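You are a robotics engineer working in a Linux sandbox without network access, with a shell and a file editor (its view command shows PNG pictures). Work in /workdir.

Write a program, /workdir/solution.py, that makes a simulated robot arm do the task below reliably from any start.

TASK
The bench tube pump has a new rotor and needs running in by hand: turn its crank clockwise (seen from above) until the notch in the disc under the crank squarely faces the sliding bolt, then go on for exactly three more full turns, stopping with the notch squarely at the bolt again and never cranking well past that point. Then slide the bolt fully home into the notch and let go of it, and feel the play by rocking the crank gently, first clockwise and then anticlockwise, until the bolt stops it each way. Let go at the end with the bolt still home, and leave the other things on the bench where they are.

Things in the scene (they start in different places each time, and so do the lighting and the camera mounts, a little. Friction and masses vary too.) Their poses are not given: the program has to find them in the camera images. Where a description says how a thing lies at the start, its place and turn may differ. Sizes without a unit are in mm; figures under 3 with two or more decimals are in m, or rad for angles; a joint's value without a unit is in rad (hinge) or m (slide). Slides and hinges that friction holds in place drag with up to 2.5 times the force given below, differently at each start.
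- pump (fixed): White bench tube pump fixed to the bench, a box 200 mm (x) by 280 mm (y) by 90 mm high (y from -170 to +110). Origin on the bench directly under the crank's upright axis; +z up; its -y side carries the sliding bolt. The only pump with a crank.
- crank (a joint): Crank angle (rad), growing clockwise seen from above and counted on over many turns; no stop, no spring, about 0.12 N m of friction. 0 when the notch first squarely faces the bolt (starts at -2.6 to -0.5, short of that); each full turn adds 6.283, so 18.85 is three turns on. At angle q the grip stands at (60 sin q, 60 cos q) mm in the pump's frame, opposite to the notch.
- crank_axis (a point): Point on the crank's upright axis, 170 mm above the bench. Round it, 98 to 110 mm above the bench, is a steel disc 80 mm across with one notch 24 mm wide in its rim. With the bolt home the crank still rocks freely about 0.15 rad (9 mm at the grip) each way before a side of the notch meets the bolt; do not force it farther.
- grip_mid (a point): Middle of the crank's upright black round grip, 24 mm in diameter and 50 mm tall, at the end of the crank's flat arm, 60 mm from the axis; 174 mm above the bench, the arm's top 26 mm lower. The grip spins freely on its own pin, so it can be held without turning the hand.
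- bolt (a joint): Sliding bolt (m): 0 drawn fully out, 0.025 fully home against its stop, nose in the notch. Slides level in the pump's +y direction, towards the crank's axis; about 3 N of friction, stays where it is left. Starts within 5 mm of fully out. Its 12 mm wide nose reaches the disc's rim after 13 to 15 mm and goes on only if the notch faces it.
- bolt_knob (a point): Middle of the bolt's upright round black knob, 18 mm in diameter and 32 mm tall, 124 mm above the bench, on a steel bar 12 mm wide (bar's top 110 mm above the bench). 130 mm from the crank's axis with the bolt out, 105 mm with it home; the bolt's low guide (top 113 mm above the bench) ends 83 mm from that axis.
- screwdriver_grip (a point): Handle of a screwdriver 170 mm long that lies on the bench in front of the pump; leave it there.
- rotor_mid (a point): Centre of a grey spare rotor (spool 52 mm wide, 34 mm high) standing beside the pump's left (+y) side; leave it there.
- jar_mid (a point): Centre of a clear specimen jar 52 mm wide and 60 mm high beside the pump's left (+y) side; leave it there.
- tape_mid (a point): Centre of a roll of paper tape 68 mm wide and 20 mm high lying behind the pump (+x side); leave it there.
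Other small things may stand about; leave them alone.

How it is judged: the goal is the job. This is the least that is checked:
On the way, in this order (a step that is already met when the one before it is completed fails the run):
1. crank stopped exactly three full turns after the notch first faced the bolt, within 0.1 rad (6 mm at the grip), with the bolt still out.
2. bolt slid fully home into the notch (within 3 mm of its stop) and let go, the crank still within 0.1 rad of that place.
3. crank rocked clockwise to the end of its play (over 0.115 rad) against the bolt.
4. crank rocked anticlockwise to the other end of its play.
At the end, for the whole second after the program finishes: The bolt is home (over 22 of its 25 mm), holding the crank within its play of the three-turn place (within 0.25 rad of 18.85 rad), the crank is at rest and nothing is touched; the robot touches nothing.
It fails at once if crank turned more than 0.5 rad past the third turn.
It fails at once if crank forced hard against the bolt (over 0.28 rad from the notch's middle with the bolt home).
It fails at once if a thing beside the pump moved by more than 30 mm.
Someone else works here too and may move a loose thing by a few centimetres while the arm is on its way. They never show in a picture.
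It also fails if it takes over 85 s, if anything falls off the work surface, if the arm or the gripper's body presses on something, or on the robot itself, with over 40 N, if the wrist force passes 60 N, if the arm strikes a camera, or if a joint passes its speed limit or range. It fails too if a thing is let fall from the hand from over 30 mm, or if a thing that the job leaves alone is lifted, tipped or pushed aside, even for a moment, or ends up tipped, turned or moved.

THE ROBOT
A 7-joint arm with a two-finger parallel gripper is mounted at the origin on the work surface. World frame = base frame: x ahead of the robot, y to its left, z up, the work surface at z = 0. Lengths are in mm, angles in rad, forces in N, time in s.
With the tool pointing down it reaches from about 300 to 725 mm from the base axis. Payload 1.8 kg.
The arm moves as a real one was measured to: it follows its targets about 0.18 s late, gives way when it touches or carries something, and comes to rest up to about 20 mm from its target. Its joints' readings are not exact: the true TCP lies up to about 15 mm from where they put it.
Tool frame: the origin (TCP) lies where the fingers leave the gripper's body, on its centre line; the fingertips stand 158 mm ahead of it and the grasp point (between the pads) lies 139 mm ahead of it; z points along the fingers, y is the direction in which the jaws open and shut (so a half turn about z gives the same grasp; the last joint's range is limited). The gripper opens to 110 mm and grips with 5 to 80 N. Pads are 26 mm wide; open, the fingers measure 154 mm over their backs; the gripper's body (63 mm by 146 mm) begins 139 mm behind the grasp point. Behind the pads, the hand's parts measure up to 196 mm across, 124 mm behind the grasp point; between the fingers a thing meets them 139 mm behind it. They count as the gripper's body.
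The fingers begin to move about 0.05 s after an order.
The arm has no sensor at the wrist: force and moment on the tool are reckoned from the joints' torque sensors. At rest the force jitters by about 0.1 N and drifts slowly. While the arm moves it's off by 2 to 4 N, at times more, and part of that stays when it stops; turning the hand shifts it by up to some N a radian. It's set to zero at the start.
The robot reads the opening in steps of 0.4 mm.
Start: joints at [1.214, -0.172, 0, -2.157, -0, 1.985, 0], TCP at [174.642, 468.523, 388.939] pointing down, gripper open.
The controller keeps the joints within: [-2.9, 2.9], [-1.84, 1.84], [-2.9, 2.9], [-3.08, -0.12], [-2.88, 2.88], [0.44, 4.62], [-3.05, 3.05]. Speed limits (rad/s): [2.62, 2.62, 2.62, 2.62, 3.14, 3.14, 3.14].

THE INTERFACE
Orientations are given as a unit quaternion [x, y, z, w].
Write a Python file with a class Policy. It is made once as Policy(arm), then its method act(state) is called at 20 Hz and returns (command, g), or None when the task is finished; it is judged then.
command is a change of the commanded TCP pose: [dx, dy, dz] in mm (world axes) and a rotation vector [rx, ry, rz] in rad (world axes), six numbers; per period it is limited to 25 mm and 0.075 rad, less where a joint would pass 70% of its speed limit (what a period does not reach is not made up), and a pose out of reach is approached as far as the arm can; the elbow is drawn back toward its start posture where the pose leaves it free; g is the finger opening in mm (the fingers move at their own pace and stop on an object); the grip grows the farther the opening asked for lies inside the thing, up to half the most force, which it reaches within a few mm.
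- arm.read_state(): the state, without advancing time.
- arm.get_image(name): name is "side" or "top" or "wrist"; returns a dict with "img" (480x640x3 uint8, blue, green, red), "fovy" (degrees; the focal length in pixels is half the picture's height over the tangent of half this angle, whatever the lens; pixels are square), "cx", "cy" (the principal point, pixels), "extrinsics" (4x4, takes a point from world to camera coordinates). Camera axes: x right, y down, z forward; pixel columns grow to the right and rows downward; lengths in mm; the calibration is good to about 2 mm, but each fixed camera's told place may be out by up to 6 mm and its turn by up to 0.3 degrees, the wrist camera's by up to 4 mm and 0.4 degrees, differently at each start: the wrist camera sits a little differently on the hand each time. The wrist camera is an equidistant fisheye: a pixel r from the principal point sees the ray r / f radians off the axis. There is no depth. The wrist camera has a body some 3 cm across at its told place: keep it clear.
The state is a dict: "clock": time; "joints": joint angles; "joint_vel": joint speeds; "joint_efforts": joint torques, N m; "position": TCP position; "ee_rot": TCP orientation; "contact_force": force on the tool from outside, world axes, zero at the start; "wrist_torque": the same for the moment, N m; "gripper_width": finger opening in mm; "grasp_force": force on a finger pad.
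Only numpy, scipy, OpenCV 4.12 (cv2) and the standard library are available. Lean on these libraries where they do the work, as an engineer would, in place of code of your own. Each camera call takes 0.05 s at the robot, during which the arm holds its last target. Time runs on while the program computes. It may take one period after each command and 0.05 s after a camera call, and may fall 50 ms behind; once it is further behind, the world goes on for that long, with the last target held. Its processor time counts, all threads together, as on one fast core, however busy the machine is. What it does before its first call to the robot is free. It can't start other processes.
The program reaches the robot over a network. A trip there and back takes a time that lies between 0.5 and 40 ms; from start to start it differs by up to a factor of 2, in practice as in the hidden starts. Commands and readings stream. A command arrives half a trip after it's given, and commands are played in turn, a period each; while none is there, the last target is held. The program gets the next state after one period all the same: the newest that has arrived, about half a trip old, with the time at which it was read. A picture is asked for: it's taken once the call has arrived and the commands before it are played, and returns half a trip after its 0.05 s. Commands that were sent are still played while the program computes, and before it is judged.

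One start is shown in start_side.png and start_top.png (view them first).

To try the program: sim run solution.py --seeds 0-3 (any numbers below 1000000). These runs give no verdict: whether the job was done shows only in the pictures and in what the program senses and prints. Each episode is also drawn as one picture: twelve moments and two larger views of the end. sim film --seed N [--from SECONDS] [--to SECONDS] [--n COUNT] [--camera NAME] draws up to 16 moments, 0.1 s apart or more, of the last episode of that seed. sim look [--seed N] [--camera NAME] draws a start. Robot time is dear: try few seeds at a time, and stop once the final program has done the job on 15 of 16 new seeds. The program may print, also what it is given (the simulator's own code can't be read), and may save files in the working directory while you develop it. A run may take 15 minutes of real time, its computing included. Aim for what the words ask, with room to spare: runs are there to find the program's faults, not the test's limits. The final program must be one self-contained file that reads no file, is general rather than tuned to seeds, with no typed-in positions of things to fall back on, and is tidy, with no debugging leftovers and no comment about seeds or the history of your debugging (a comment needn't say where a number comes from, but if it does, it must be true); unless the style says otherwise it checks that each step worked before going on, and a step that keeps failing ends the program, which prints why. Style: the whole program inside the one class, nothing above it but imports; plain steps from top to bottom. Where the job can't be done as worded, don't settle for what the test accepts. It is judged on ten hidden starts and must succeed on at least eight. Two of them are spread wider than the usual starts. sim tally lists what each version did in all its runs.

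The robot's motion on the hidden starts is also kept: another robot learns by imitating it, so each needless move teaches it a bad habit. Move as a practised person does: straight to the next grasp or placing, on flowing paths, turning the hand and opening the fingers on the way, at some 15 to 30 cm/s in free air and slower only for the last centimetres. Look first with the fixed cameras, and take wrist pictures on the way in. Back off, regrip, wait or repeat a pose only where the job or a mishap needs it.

View /workdir/start_side.png

View /workdir/start_top.png

```bash
cd /workdir; ls -la; sim --help; sim run --help; sim look --help; sim film --help; nproc; python3 -V
```

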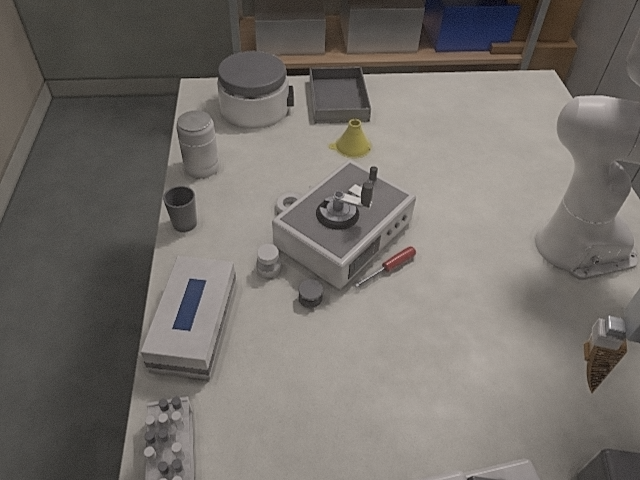

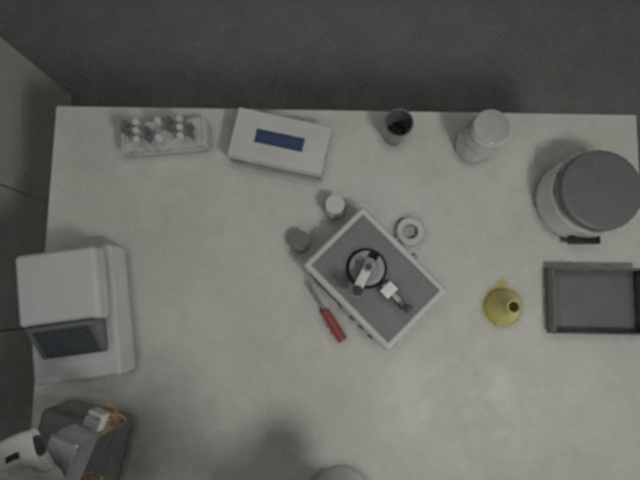

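```text
total 752
drwxr-xr-x  3 agent agent   4096 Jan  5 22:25 .
drwxr-xr-x 23 root  root    4096 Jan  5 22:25 ..
drwxr-xr-x  2 agent agent   4096 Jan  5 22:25 pics
-rw-r--r--  1 agent agent 413034 Jan  1  1970 start_side.png
-rw-r--r--  1 agent agent 343744 Jan  1  1970 start_top.png
usage: sim [-h] {run,look,film,tally} ...

positional arguments:
  {run,look,film,tally}

options:
  -h, --help            show this help message and exit
usage: sim run [-h] [--seeds SEEDS] [--film] program

positional arguments:
  program

options:
  -h, --help     show this help message and exit
  --seeds SEEDS
  --film
usage: sim look [-h] [--seed SEED] [--camera CAMERA]

options:
  -h, --help       show this help message and exit
  --seed SEED
  --camera CAMERA
usage: sim film [-h] [--seed SEED] [--from START] [--to STOP] [--n N]
                [--camera CAMERA]

options:
  -h, --help       show this help message and exit
  --seed SEED
  --from START
  --to STOP
  --n N
  --camera CAMERA
4
Python 3.13.15
```

```bash
cd /workdir; mkdir -p d; cat > grab.py <<'E'
import numpy as np, pickle, os, glob
class Policy:
    def __init__(s, arm):
        s.arm=arm
    def act(s, st):
        d={n:s.arm.get_image(n) for n in ('top','side','wrist')}
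        d['st']=st
        k=int(abs(d['top']['extrinsics'][0][3])*1e4)
        pickle.dump(d,open(f'd/s_{k}.pkl','wb'))
        print('key',k)
        np.set_printoptions(precision=3,suppress=True)
        for n in ('top','side','wrist'):
            E=np.array(d[n]['extrinsics']); print(n,d[n]['fovy'],d[n]['cx'],d[n]['cy'],np.linalg.inv(E))
        print(st)
        return None
E
time sim run grab.py --seeds 0-1; ls d pics; sim look --seed 0 --camera wrist
```

```text
seed 0: ran (1.55 s)
  peaks (forces smoothed over 0.04 s; joint_speed as a share of its limit): {'wrist_N': 0.06, 'joint_speed': 0.0}
  printed:
    key 424140
    top 50.43144697410826 320.2641262210752 244.41596227563804 [[  -0.007   -0.994    0.111  454.485]
     [  -1.       0.007   -0.003   41.56 ]
     [   0.002   -0.111   -0.994 1256.746]
     [   0.       0.       0.       1.   ]]
    side 46.48719090479848 314.28056207059893 235.0498431916282 [[ -0.996   0.056  -0.072 663.87 ]
     [  0.09    0.733  -0.674 808.266]
     [  0.015  -0.677  -0.735 959.838]
     [  0.      0.      0.      1.   ]]
    wrist 65.70646984690485 329.18631428722074 234.84059819730376 [[  0.937  -0.34   -0.085 221.803]
     [ -0.351  -0.909  -0.227 534.765]
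     [ -0.      0.243  -0.97  446.16 ]
     [  0.      0.      0.      1.   ]]
    {'clock': 0.0, 'joints': array([ 1.214, -0.162,  0.   , -2.156,  0.   ,  1.985,  0.   ]), 'joint_vel': array([-0.002, -0.001, -0.002, -0.   ,  0.001,  0.003,  0.001]), 'joint_efforts': array([ -0.014, -28.689,  -0.182,  25.911,   0.749,   2.827,  -0.031]), 'position': array([174.877, 469.158, 384.372]), 'ee_rot': array([ 0.821,  0.57 , -0.004,  0.002]), 'contact_force': array([0., 0., 0.]), 'wrist_torque': array([-0.004, -0.003, -0.007]), 'grasp_force': 0.0, 'gripper_width': 110.376}
seed 1: ran (1.57 s)
  peaks (forces smoothed over 0.04 s; joint_speed as a share of its limit): {'wrist_N': 0.06, 'joint_speed': 0.0}
  printed:
    key 649406
    top 50.43144697410826 320.2641262210752 244.41596227563804 [[  -0.02    -0.993    0.12   436.979]
     [  -1.       0.02     0.001   52.132]
     [  -0.003   -0.12    -0.993 1277.805]
     [   0.       0.       0.       1.   ]]
    side 46.48719090479848 314.28056207059893 235.0498431916282 [[ -0.992   0.103  -0.074 663.437]
     [  0.126   0.733  -0.669 822.595]
     [ -0.015  -0.673  -0.74  974.256]
     [  0.      0.      0.      1.   ]]
    wrist 65.70646984690485 329.18631428722074 234.84059819730376 [[  0.937  -0.34   -0.085 221.799]
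     [ -0.351  -0.909  -0.227 534.767]
     [ -0.      0.243  -0.97  446.161]
     [  0.      0.      0.      1.   ]]
    {'clock': 0.0, 'joints': array([ 1.214, -0.162,  0.   , -2.156,  0.   ,  1.985, -0.   ]), 'joint_vel': array([-0.002, -0.   ,  0.002,  0.001,  0.001,  0.002,  0.001]), 'joint_efforts': array([ -0.011, -28.672,  -0.174,  25.931,   0.765,   2.834,  -0.031]), 'position': array([174.878, 469.158, 384.37 ]), 'ee_rot': array([ 0.821,  0.57 , -0.004,  0.002]), 'contact_force': array([0., 0., 0.]), 'wrist_torque': array([ 0.007, -0.015,  0.004]), 'grasp_force': 0.0, 'gripper_width': 110.376}
2 run
d:
s_424140.pkl
s_649406.pkl

pics:
picture: /workdir/pics/look_1.png

real	0m5.277s
user	0m0.025s
sys	0m0.013s
```

```bash
cd /workdir; sim run grab.py --seeds 2-11 | grep -E "seed|key" | paste - - | awk '{print $2,$NF}' | tr -d : | while read s k; do mv d/s_$k.pkl d/start$s.pkl; done; mv d/s_424140.pkl d/start0.pkl; mv d/s_649406.pkl d/start1.pkl; ls d
cat > v.py <<'E'
import pickle,numpy as np,cv2
def rect(c,z,x0,y0,n,s):
    f=240/np.tan(np.radians(c['fovy'])/2);K=np.array([[f,0,c['cx']],[0,f,c['cy']],[0,0,1]])
    H=K@np.array(c['extrinsics'])[:3]@np.array([[0,-s,x0+n*s/2],[-s,0,y0+n*s/2],[0,0,z],[0,0,1]])
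    return cv2.warpPerspective(c['img'],H,(n,n),flags=cv2.WARP_INVERSE_MAP|cv2.INTER_CUBIC)
for cam in('top','side'):
    ims=[rect(pickle.load(open(f'd/start{i}.pkl','rb'))[cam],90,520,0,480,1.1) for i in range(12)]
    cv2.imwrite(f'd/{cam}.png',np.vstack([np.hstack(ims[i:i+4]) for i in(0,4,8)]))
E
python3 v.py
```

View /workdir/d/top.png

View /workdir/d/side.png

View /workdir/pics/look_1.png

```text
start0.pkl
start1.pkl
start10.pkl
start11.pkl
start2.pkl
start3.pkl
start4.pkl
start5.pkl
start6.pkl
start7.pkl
start8.pkl
start9.pkl
```

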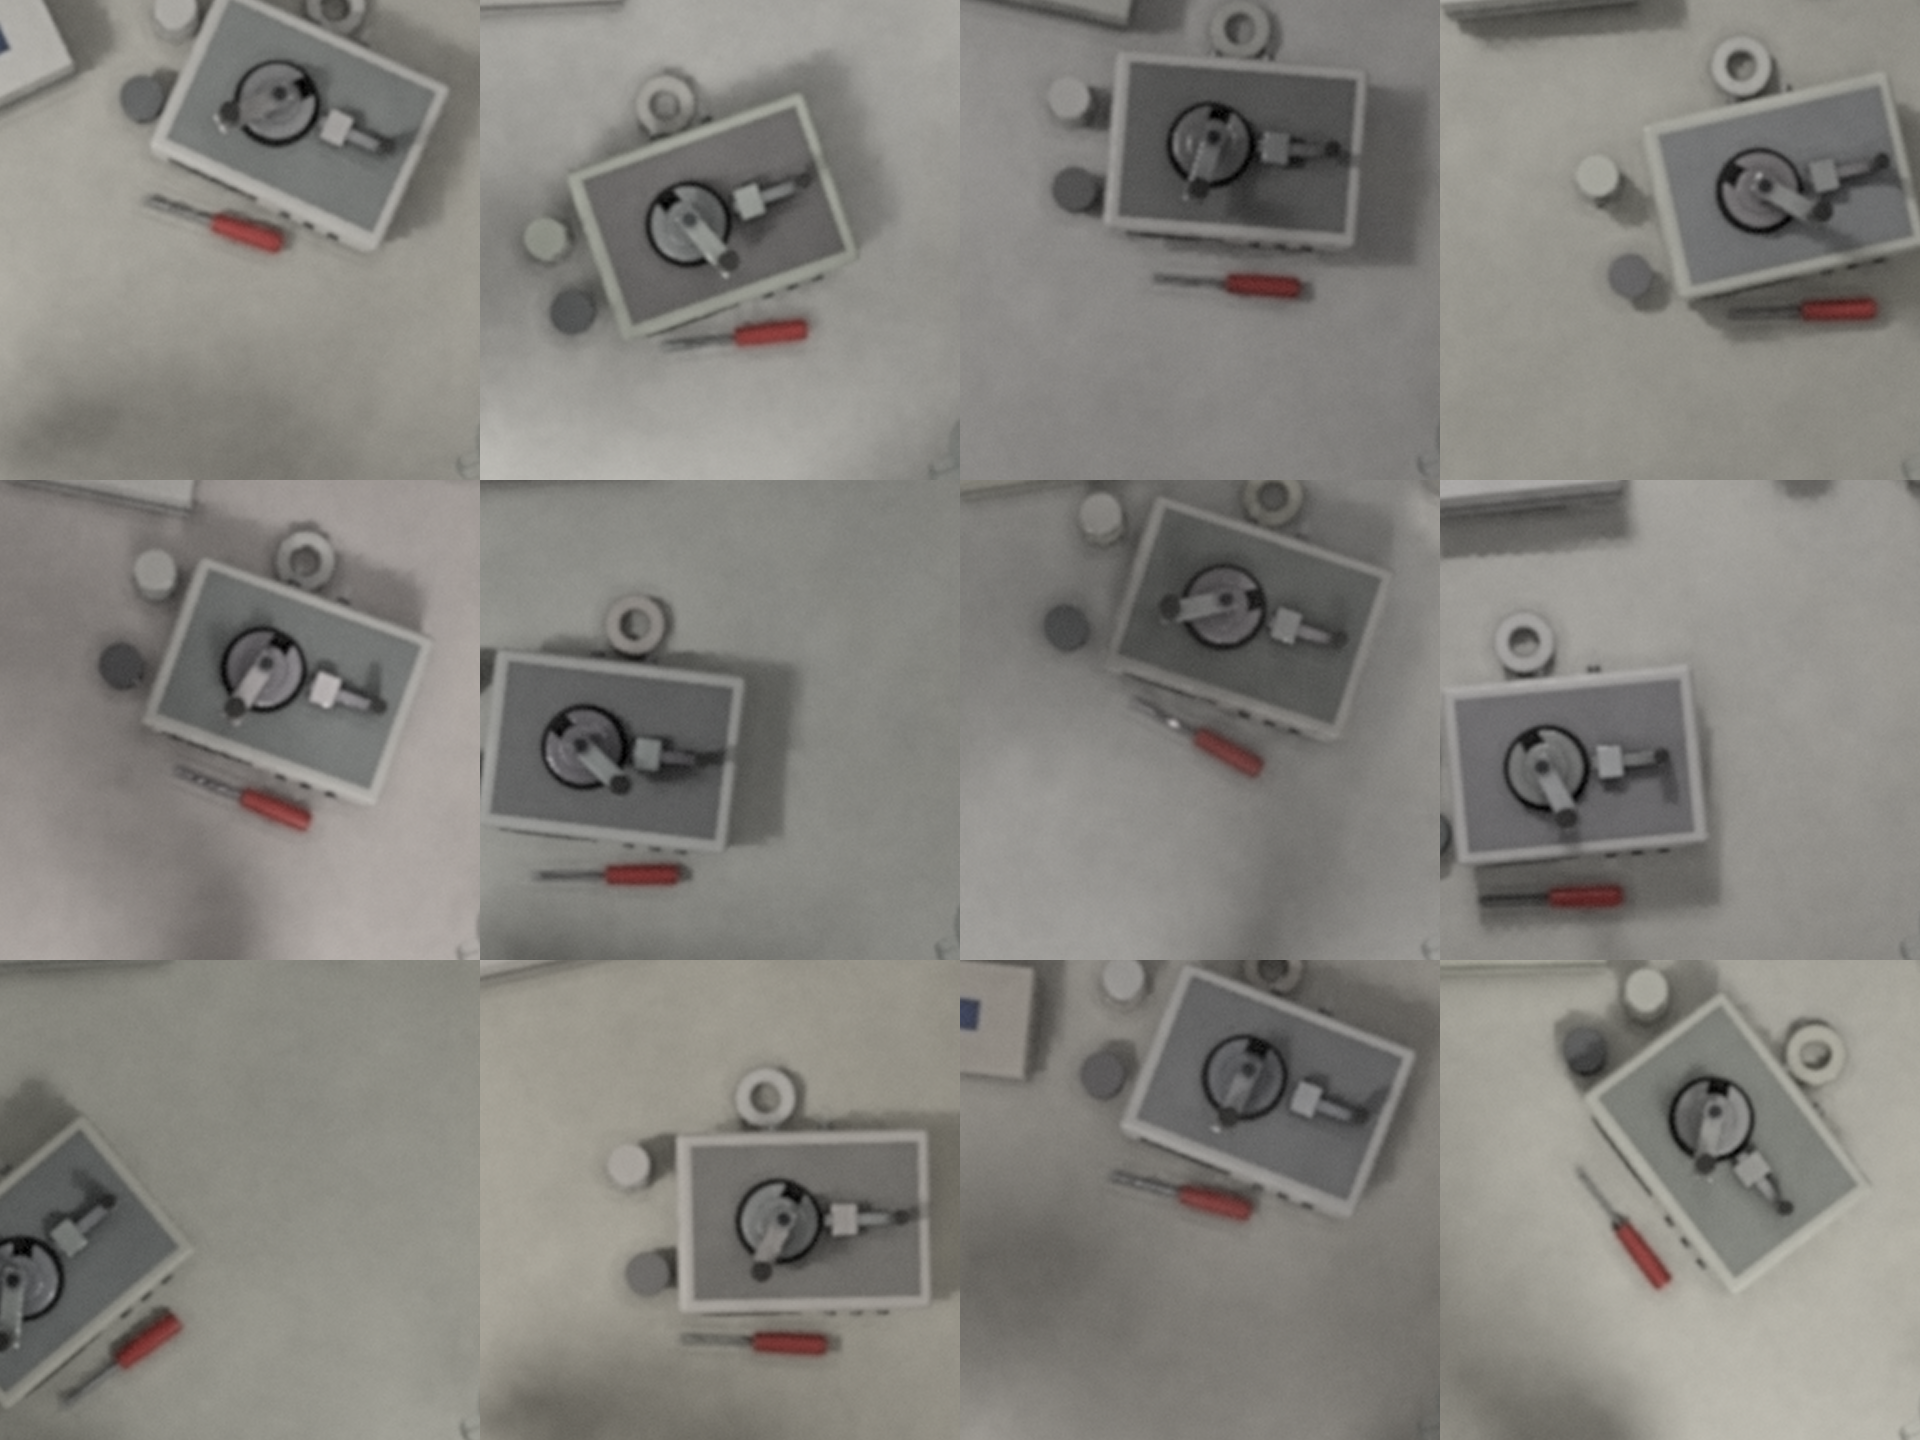

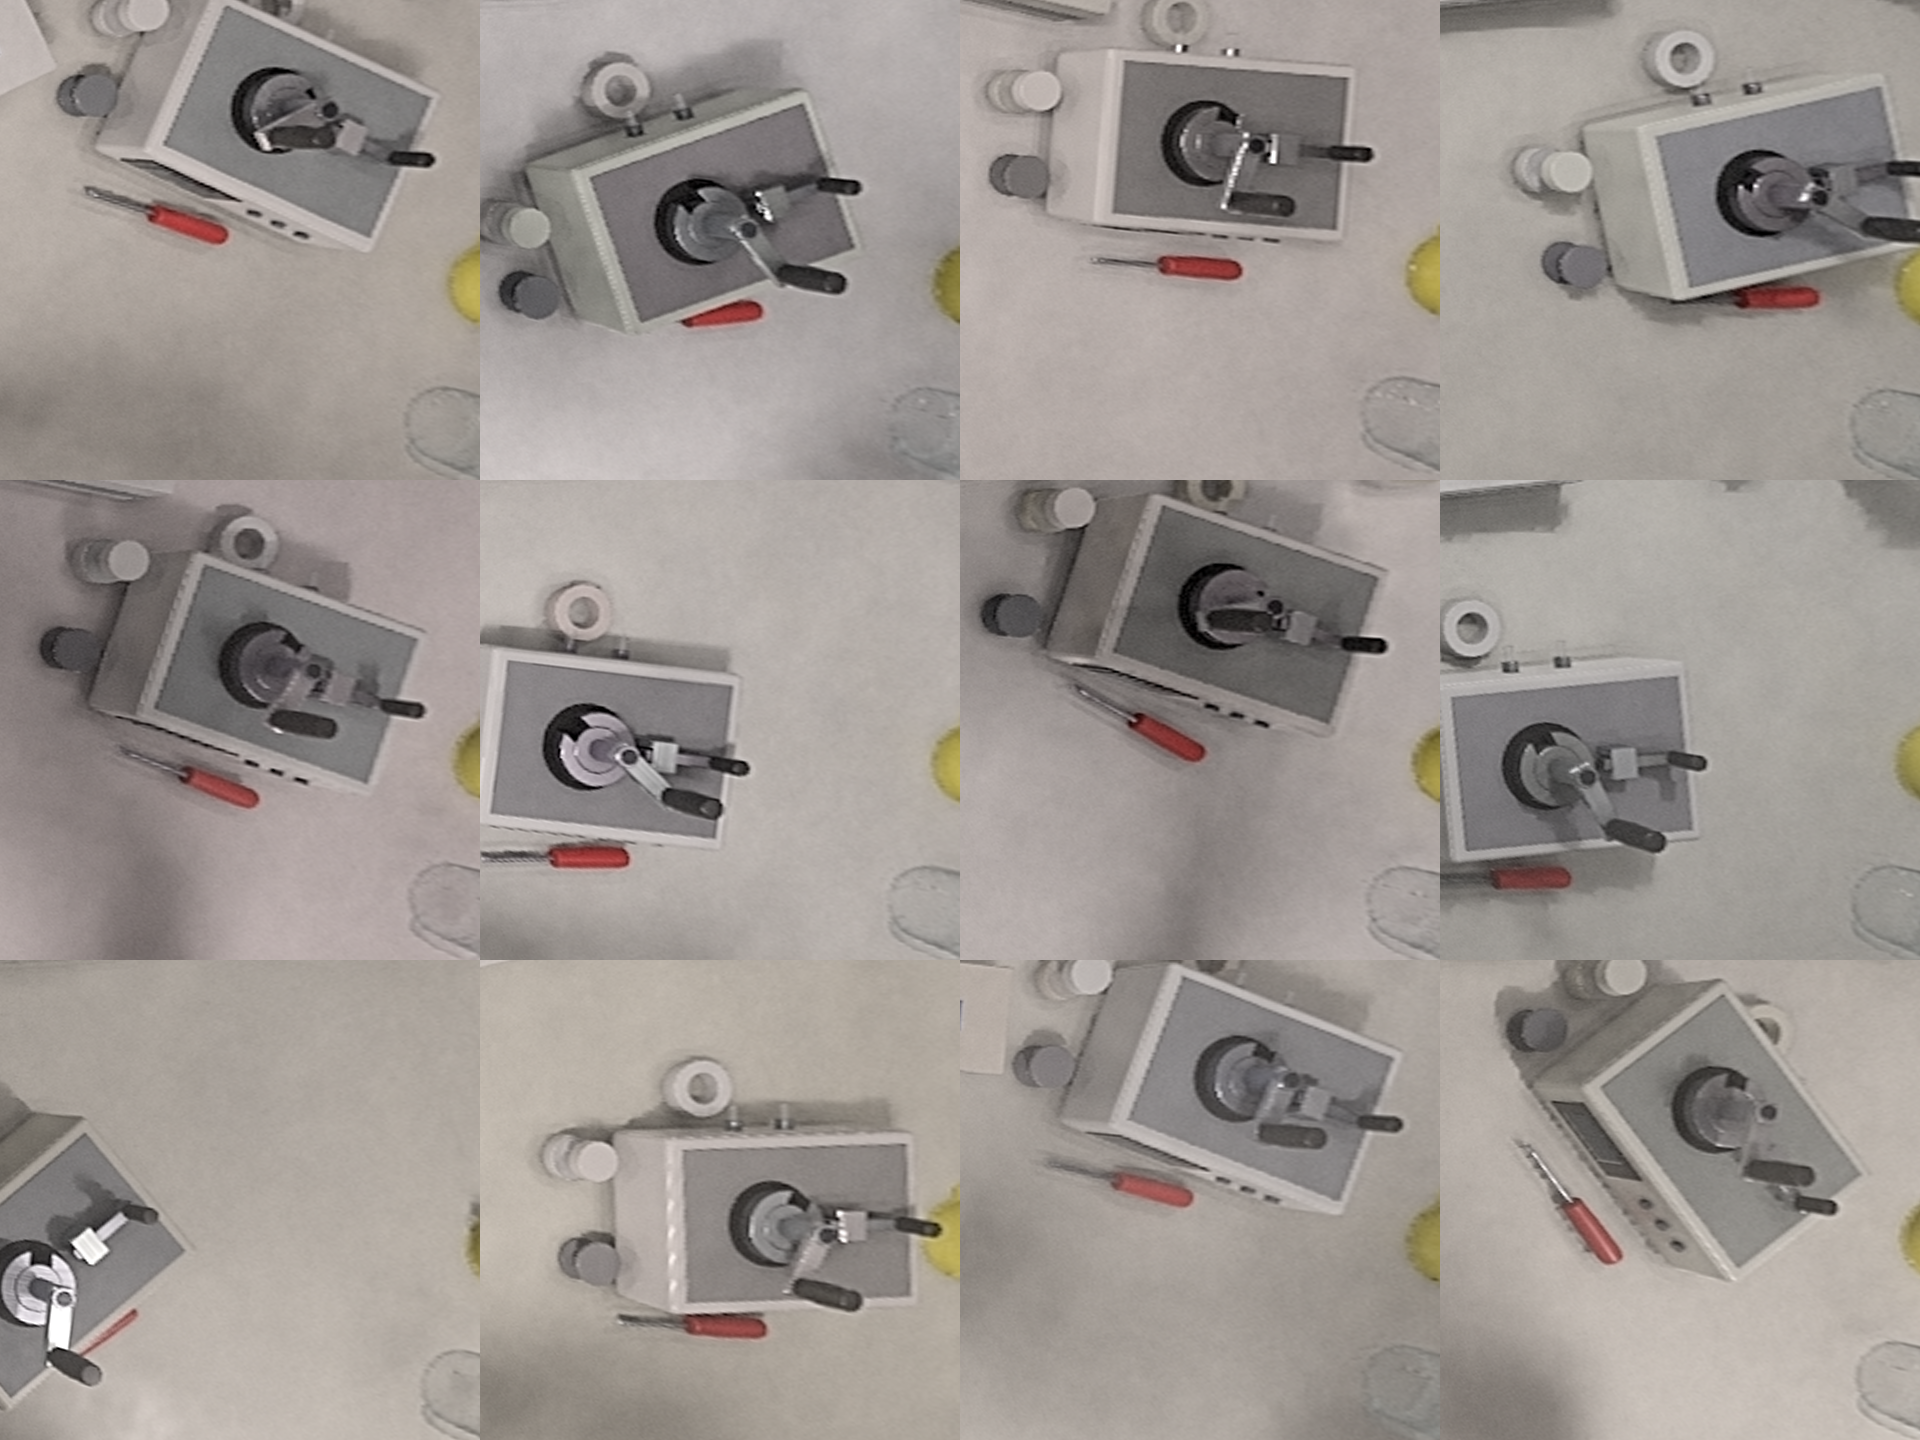

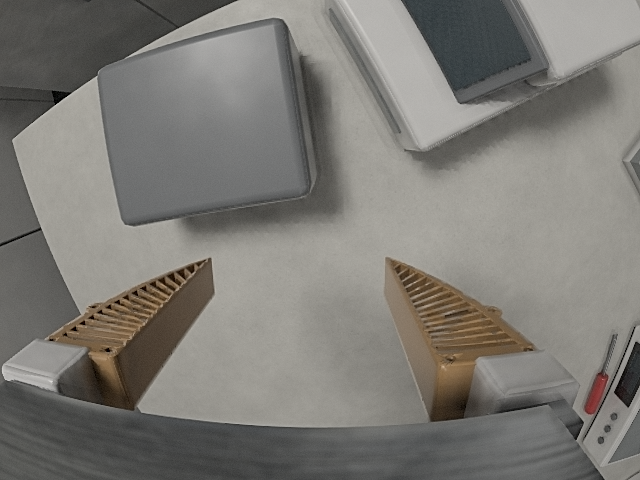

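```bash
cd /workdir; cat > vis.py <<'E'
import cv2
import numpy as np
from scipy.ndimage import gaussian_filter1d, map_coordinates, maximum_filter
from scipy.optimize import least_squares
from scipy.spatial.transform import Rotation
class V:
    PANEL=(-90,90,-160,100); PANEL_Z=90.5; RING_R=47; RING_Z=96
    def prep(self,c,name):
        v=dict(c); v['name']=name
        v['grey']=np.log(cv2.GaussianBlur(cv2.cvtColor(c['img'],cv2.COLOR_BGR2GRAY).astype(np.float32),(0,0),0.7)+10)
        return v
    def project(self,view,p):
        E=np.asarray(view['extrinsics']); c=p@E[:3,:3].T+E[:3,3]
        f=240/np.tan(np.radians(view['fovy'])/2)
        if view['name']=='wrist':
            r=np.hypot(c[...,0],c[...,1])+1e-9; s=f*np.arctan2(r,c[...,2])/r
        else: s=f/c[...,2]
        return c[...,:2]*s[...,None]+[view['cx'],view['cy']]
    def shade(self,view,p):
        px=self.project(view,p)
        return map_coordinates(view['grey'],[px[...,1],px[...,0]],order=1,cval=np.nan)
    def place(self,pose,p):
        return np.asarray(p,float)@Rotation.from_euler('zyx',pose[3:]).as_matrix().T+pose[:3]
    def outline(self):
        x0,x1,y0,y1=self.PANEL; P=[];N=[]
        for x in np.arange(x0+8,x1-7,6): P+=[(x,y0,self.PANEL_Z),(x,y1,self.PANEL_Z)];N+=[(0,-1,0),(0,1,0)]
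        for y in np.arange(y0+8,y1-7,6): P+=[(x0,y,self.PANEL_Z),(x1,y,self.PANEL_Z)];N+=[(-1,0,0),(1,0,0)]
        for a in np.linspace(0,2*np.pi,60,endpoint=False): P.append((self.RING_R*np.cos(a),self.RING_R*np.sin(a),self.RING_Z));N.append((np.cos(a),np.sin(a),0))
        return np.array(P),np.array(N,float)
    def find(self,top):
        cell=3.
        gx,gy=np.meshgrid(np.arange(150,900,cell),np.arange(-600,600,cell),indexing='ij')
        grid=np.dstack([gx,gy,np.full_like(gx,self.RING_Z)])
        plan=np.nan_to_num(self.shade(top,grid),nan=np.median(top['grey']))
        r=np.hypot(*np.mgrid[-20:21,-20:21])*cell
        dark=abs(r-44)<3; light=(abs(r-53)<3)|(abs(r-34)<3)
        resp=cv2.filter2D(plan,-1,light/light.sum()-dark/dark.sum())
        pk=resp==maximum_filter(resp,15)
        cands=grid[pk][np.argsort(-resp[pk])[:6]]*[1,1,0]
        P,N=self.outline()
        yaws=np.radians(np.arange(-180,180,2)); R=Rotation.from_euler('z',yaws[:,None]).as_matrix().transpose(0,2,1)
        o,i=(P+4*N)@R,(P-4*N)@R
        sc=np.array([np.nan_to_num(self.shade(top,o+c)-self.shade(top,i+c)).clip(-.15,.15).mean(1)/.15 for c in cands])
        k,j=np.unravel_index(sc.argmax(),sc.shape)
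        print(np.sort(resp[pk])[::-1][:4].round(2),sc.max(1).round(2))
        return np.r_[cands[k],yaws[j],0,0]
    def edges(self,view,pose,P,N,reach):
        s=np.arange(-reach,reach+.01,.25)
        prof=self.shade(view,self.place(pose,P[:,None]+s[:,None]*N[:,None]))
        g=np.nan_to_num(gaussian_filter1d(np.exp(prof),2,axis=1,order=1,mode='nearest'))*4
        k=g.argmax(1); ok=(g.max(1)>2)&np.isfinite(prof).all(1)&(k>1)&(k<len(s)-2)
        return s[k],ok
E
cat > t1.py <<'E'
from vis import *
import pickle,time
np.set_printoptions(precision=2,suppress=True,linewidth=200)
v=V()
for i in range(12):
    d=pickle.load(open(f'd/start{i}.pkl','rb')); t=time.time()
    top=v.prep(d['top'],'top'); pose=v.find(top); 
    P,N=v.outline(); s,ok=v.edges(top,pose,P,N,7)
    m=lambda n:np.median(s[ok&(N==n).all(1)&(P[:,2]<92)])
    print(i,pose,np.degrees(pose[3]),round(time.time()-t,2),np.array([m((1,0,0)),m((-1,0,0)),m((0,1,0)),m((0,-1,0)),np.median(s[-60:])]))
E
python3 t1.py
```

```text
[0.49 0.16 0.14 0.12] [0.62 0.14 0.16 0.11 0.24 0.23]
0 [669.   -39.     0.    -0.42   0.     0.  ] -24.000000000000004 0.05 [-4.  -5.5 -5.  -4.5  1. ]
[0.45 0.16 0.12 0.12] [0.54 0.16 0.22 0.12 0.21 0.24]
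1 [537.    36.     0.     0.35   0.     0.  ] 20.0 0.04 [-5.25 -5.   -5.75 -5.25  0.5 ]
[0.49 0.16 0.14 0.14] [0.63 0.17 0.18 0.32 0.1  0.23]
2 [624.   -12.     0.    -0.07   0.     0.  ] -4.0 0.04 [-4.5  -4.5  -3.25 -5.5   2.  ]
[0.54 0.15 0.13 0.13] [0.58 0.17 0.1  0.43 0.19 0.32]
3 [573.   -87.     0.     0.24   0.     0.  ] 14.0 0.04 [-4.5  -4.5  -4.   -4.75  1.  ]
[0.5  0.17 0.17 0.14] [0.52 0.14 0.14 0.13 0.2  0.24]
4 [573.   -24.     0.    -0.35   0.     0.  ] -20.0 0.04 [-2.5  -6.   -5.75 -5.    1.25]
[0.5  0.19 0.17 0.17] [0.6  0.15 0.16 0.27 0.29 0.1 ]
5 [489.  150.    0.   -0.1   0.    0. ] -6.000000000000001 0.04 [-4.   -5.5  -5.5  -4.75  1.25]
[0.34 0.13 0.12 0.1 ] [0.54 0.16 0.15 0.18 0.11 0.13]
6 [645.   -24.     0.    -0.35   0.     0.  ] -20.0 0.04 [-3.75 -5.25 -5.88 -3.12  1.25]
[0.53 0.17 0.16 0.15] [0.65 0.18 0.2  0.28 0.29 0.23]
7 [468.  147.    0.    0.1   0.    0. ] 6.000000000000001 0.04 [-5.75 -3.75 -5.5  -4.62  0.38]
[0.48 0.17 0.16 0.15] [0.62 0.19 0.23 0.15 0.27 0.24]
8 [435.  240.    0.    0.7   0.    0. ] 40.0 0.04 [-5.25 -4.5  -3.5  -5.75  0.88]
[0.45 0.14 0.13 0.13] [0.57 0.12 0.27 0.14 0.22 0.2 ]
9 [495.   -63.     0.     0.03   0.     0.  ] 2.0 0.04 [-3.5  -5.75 -5.62 -3.88  1.25]
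[0.44 0.17 0.13 0.11] [0.62 0.16 0.1  0.05 0.29 0.14]
10 [654.   -48.     0.    -0.38   0.     0.  ] -22.0 0.04 [-4.5  -5.5  -4.62 -5.25  0.75]
[0.52 0.18 0.14 0.14] [0.5  0.16 0.14 0.15 0.08 0.17]
11 [609.   -36.     0.    -0.94   0.     0.  ] -54.0 0.04 [-5.75 -3.75 -3.75 -5.75  1.12]
```

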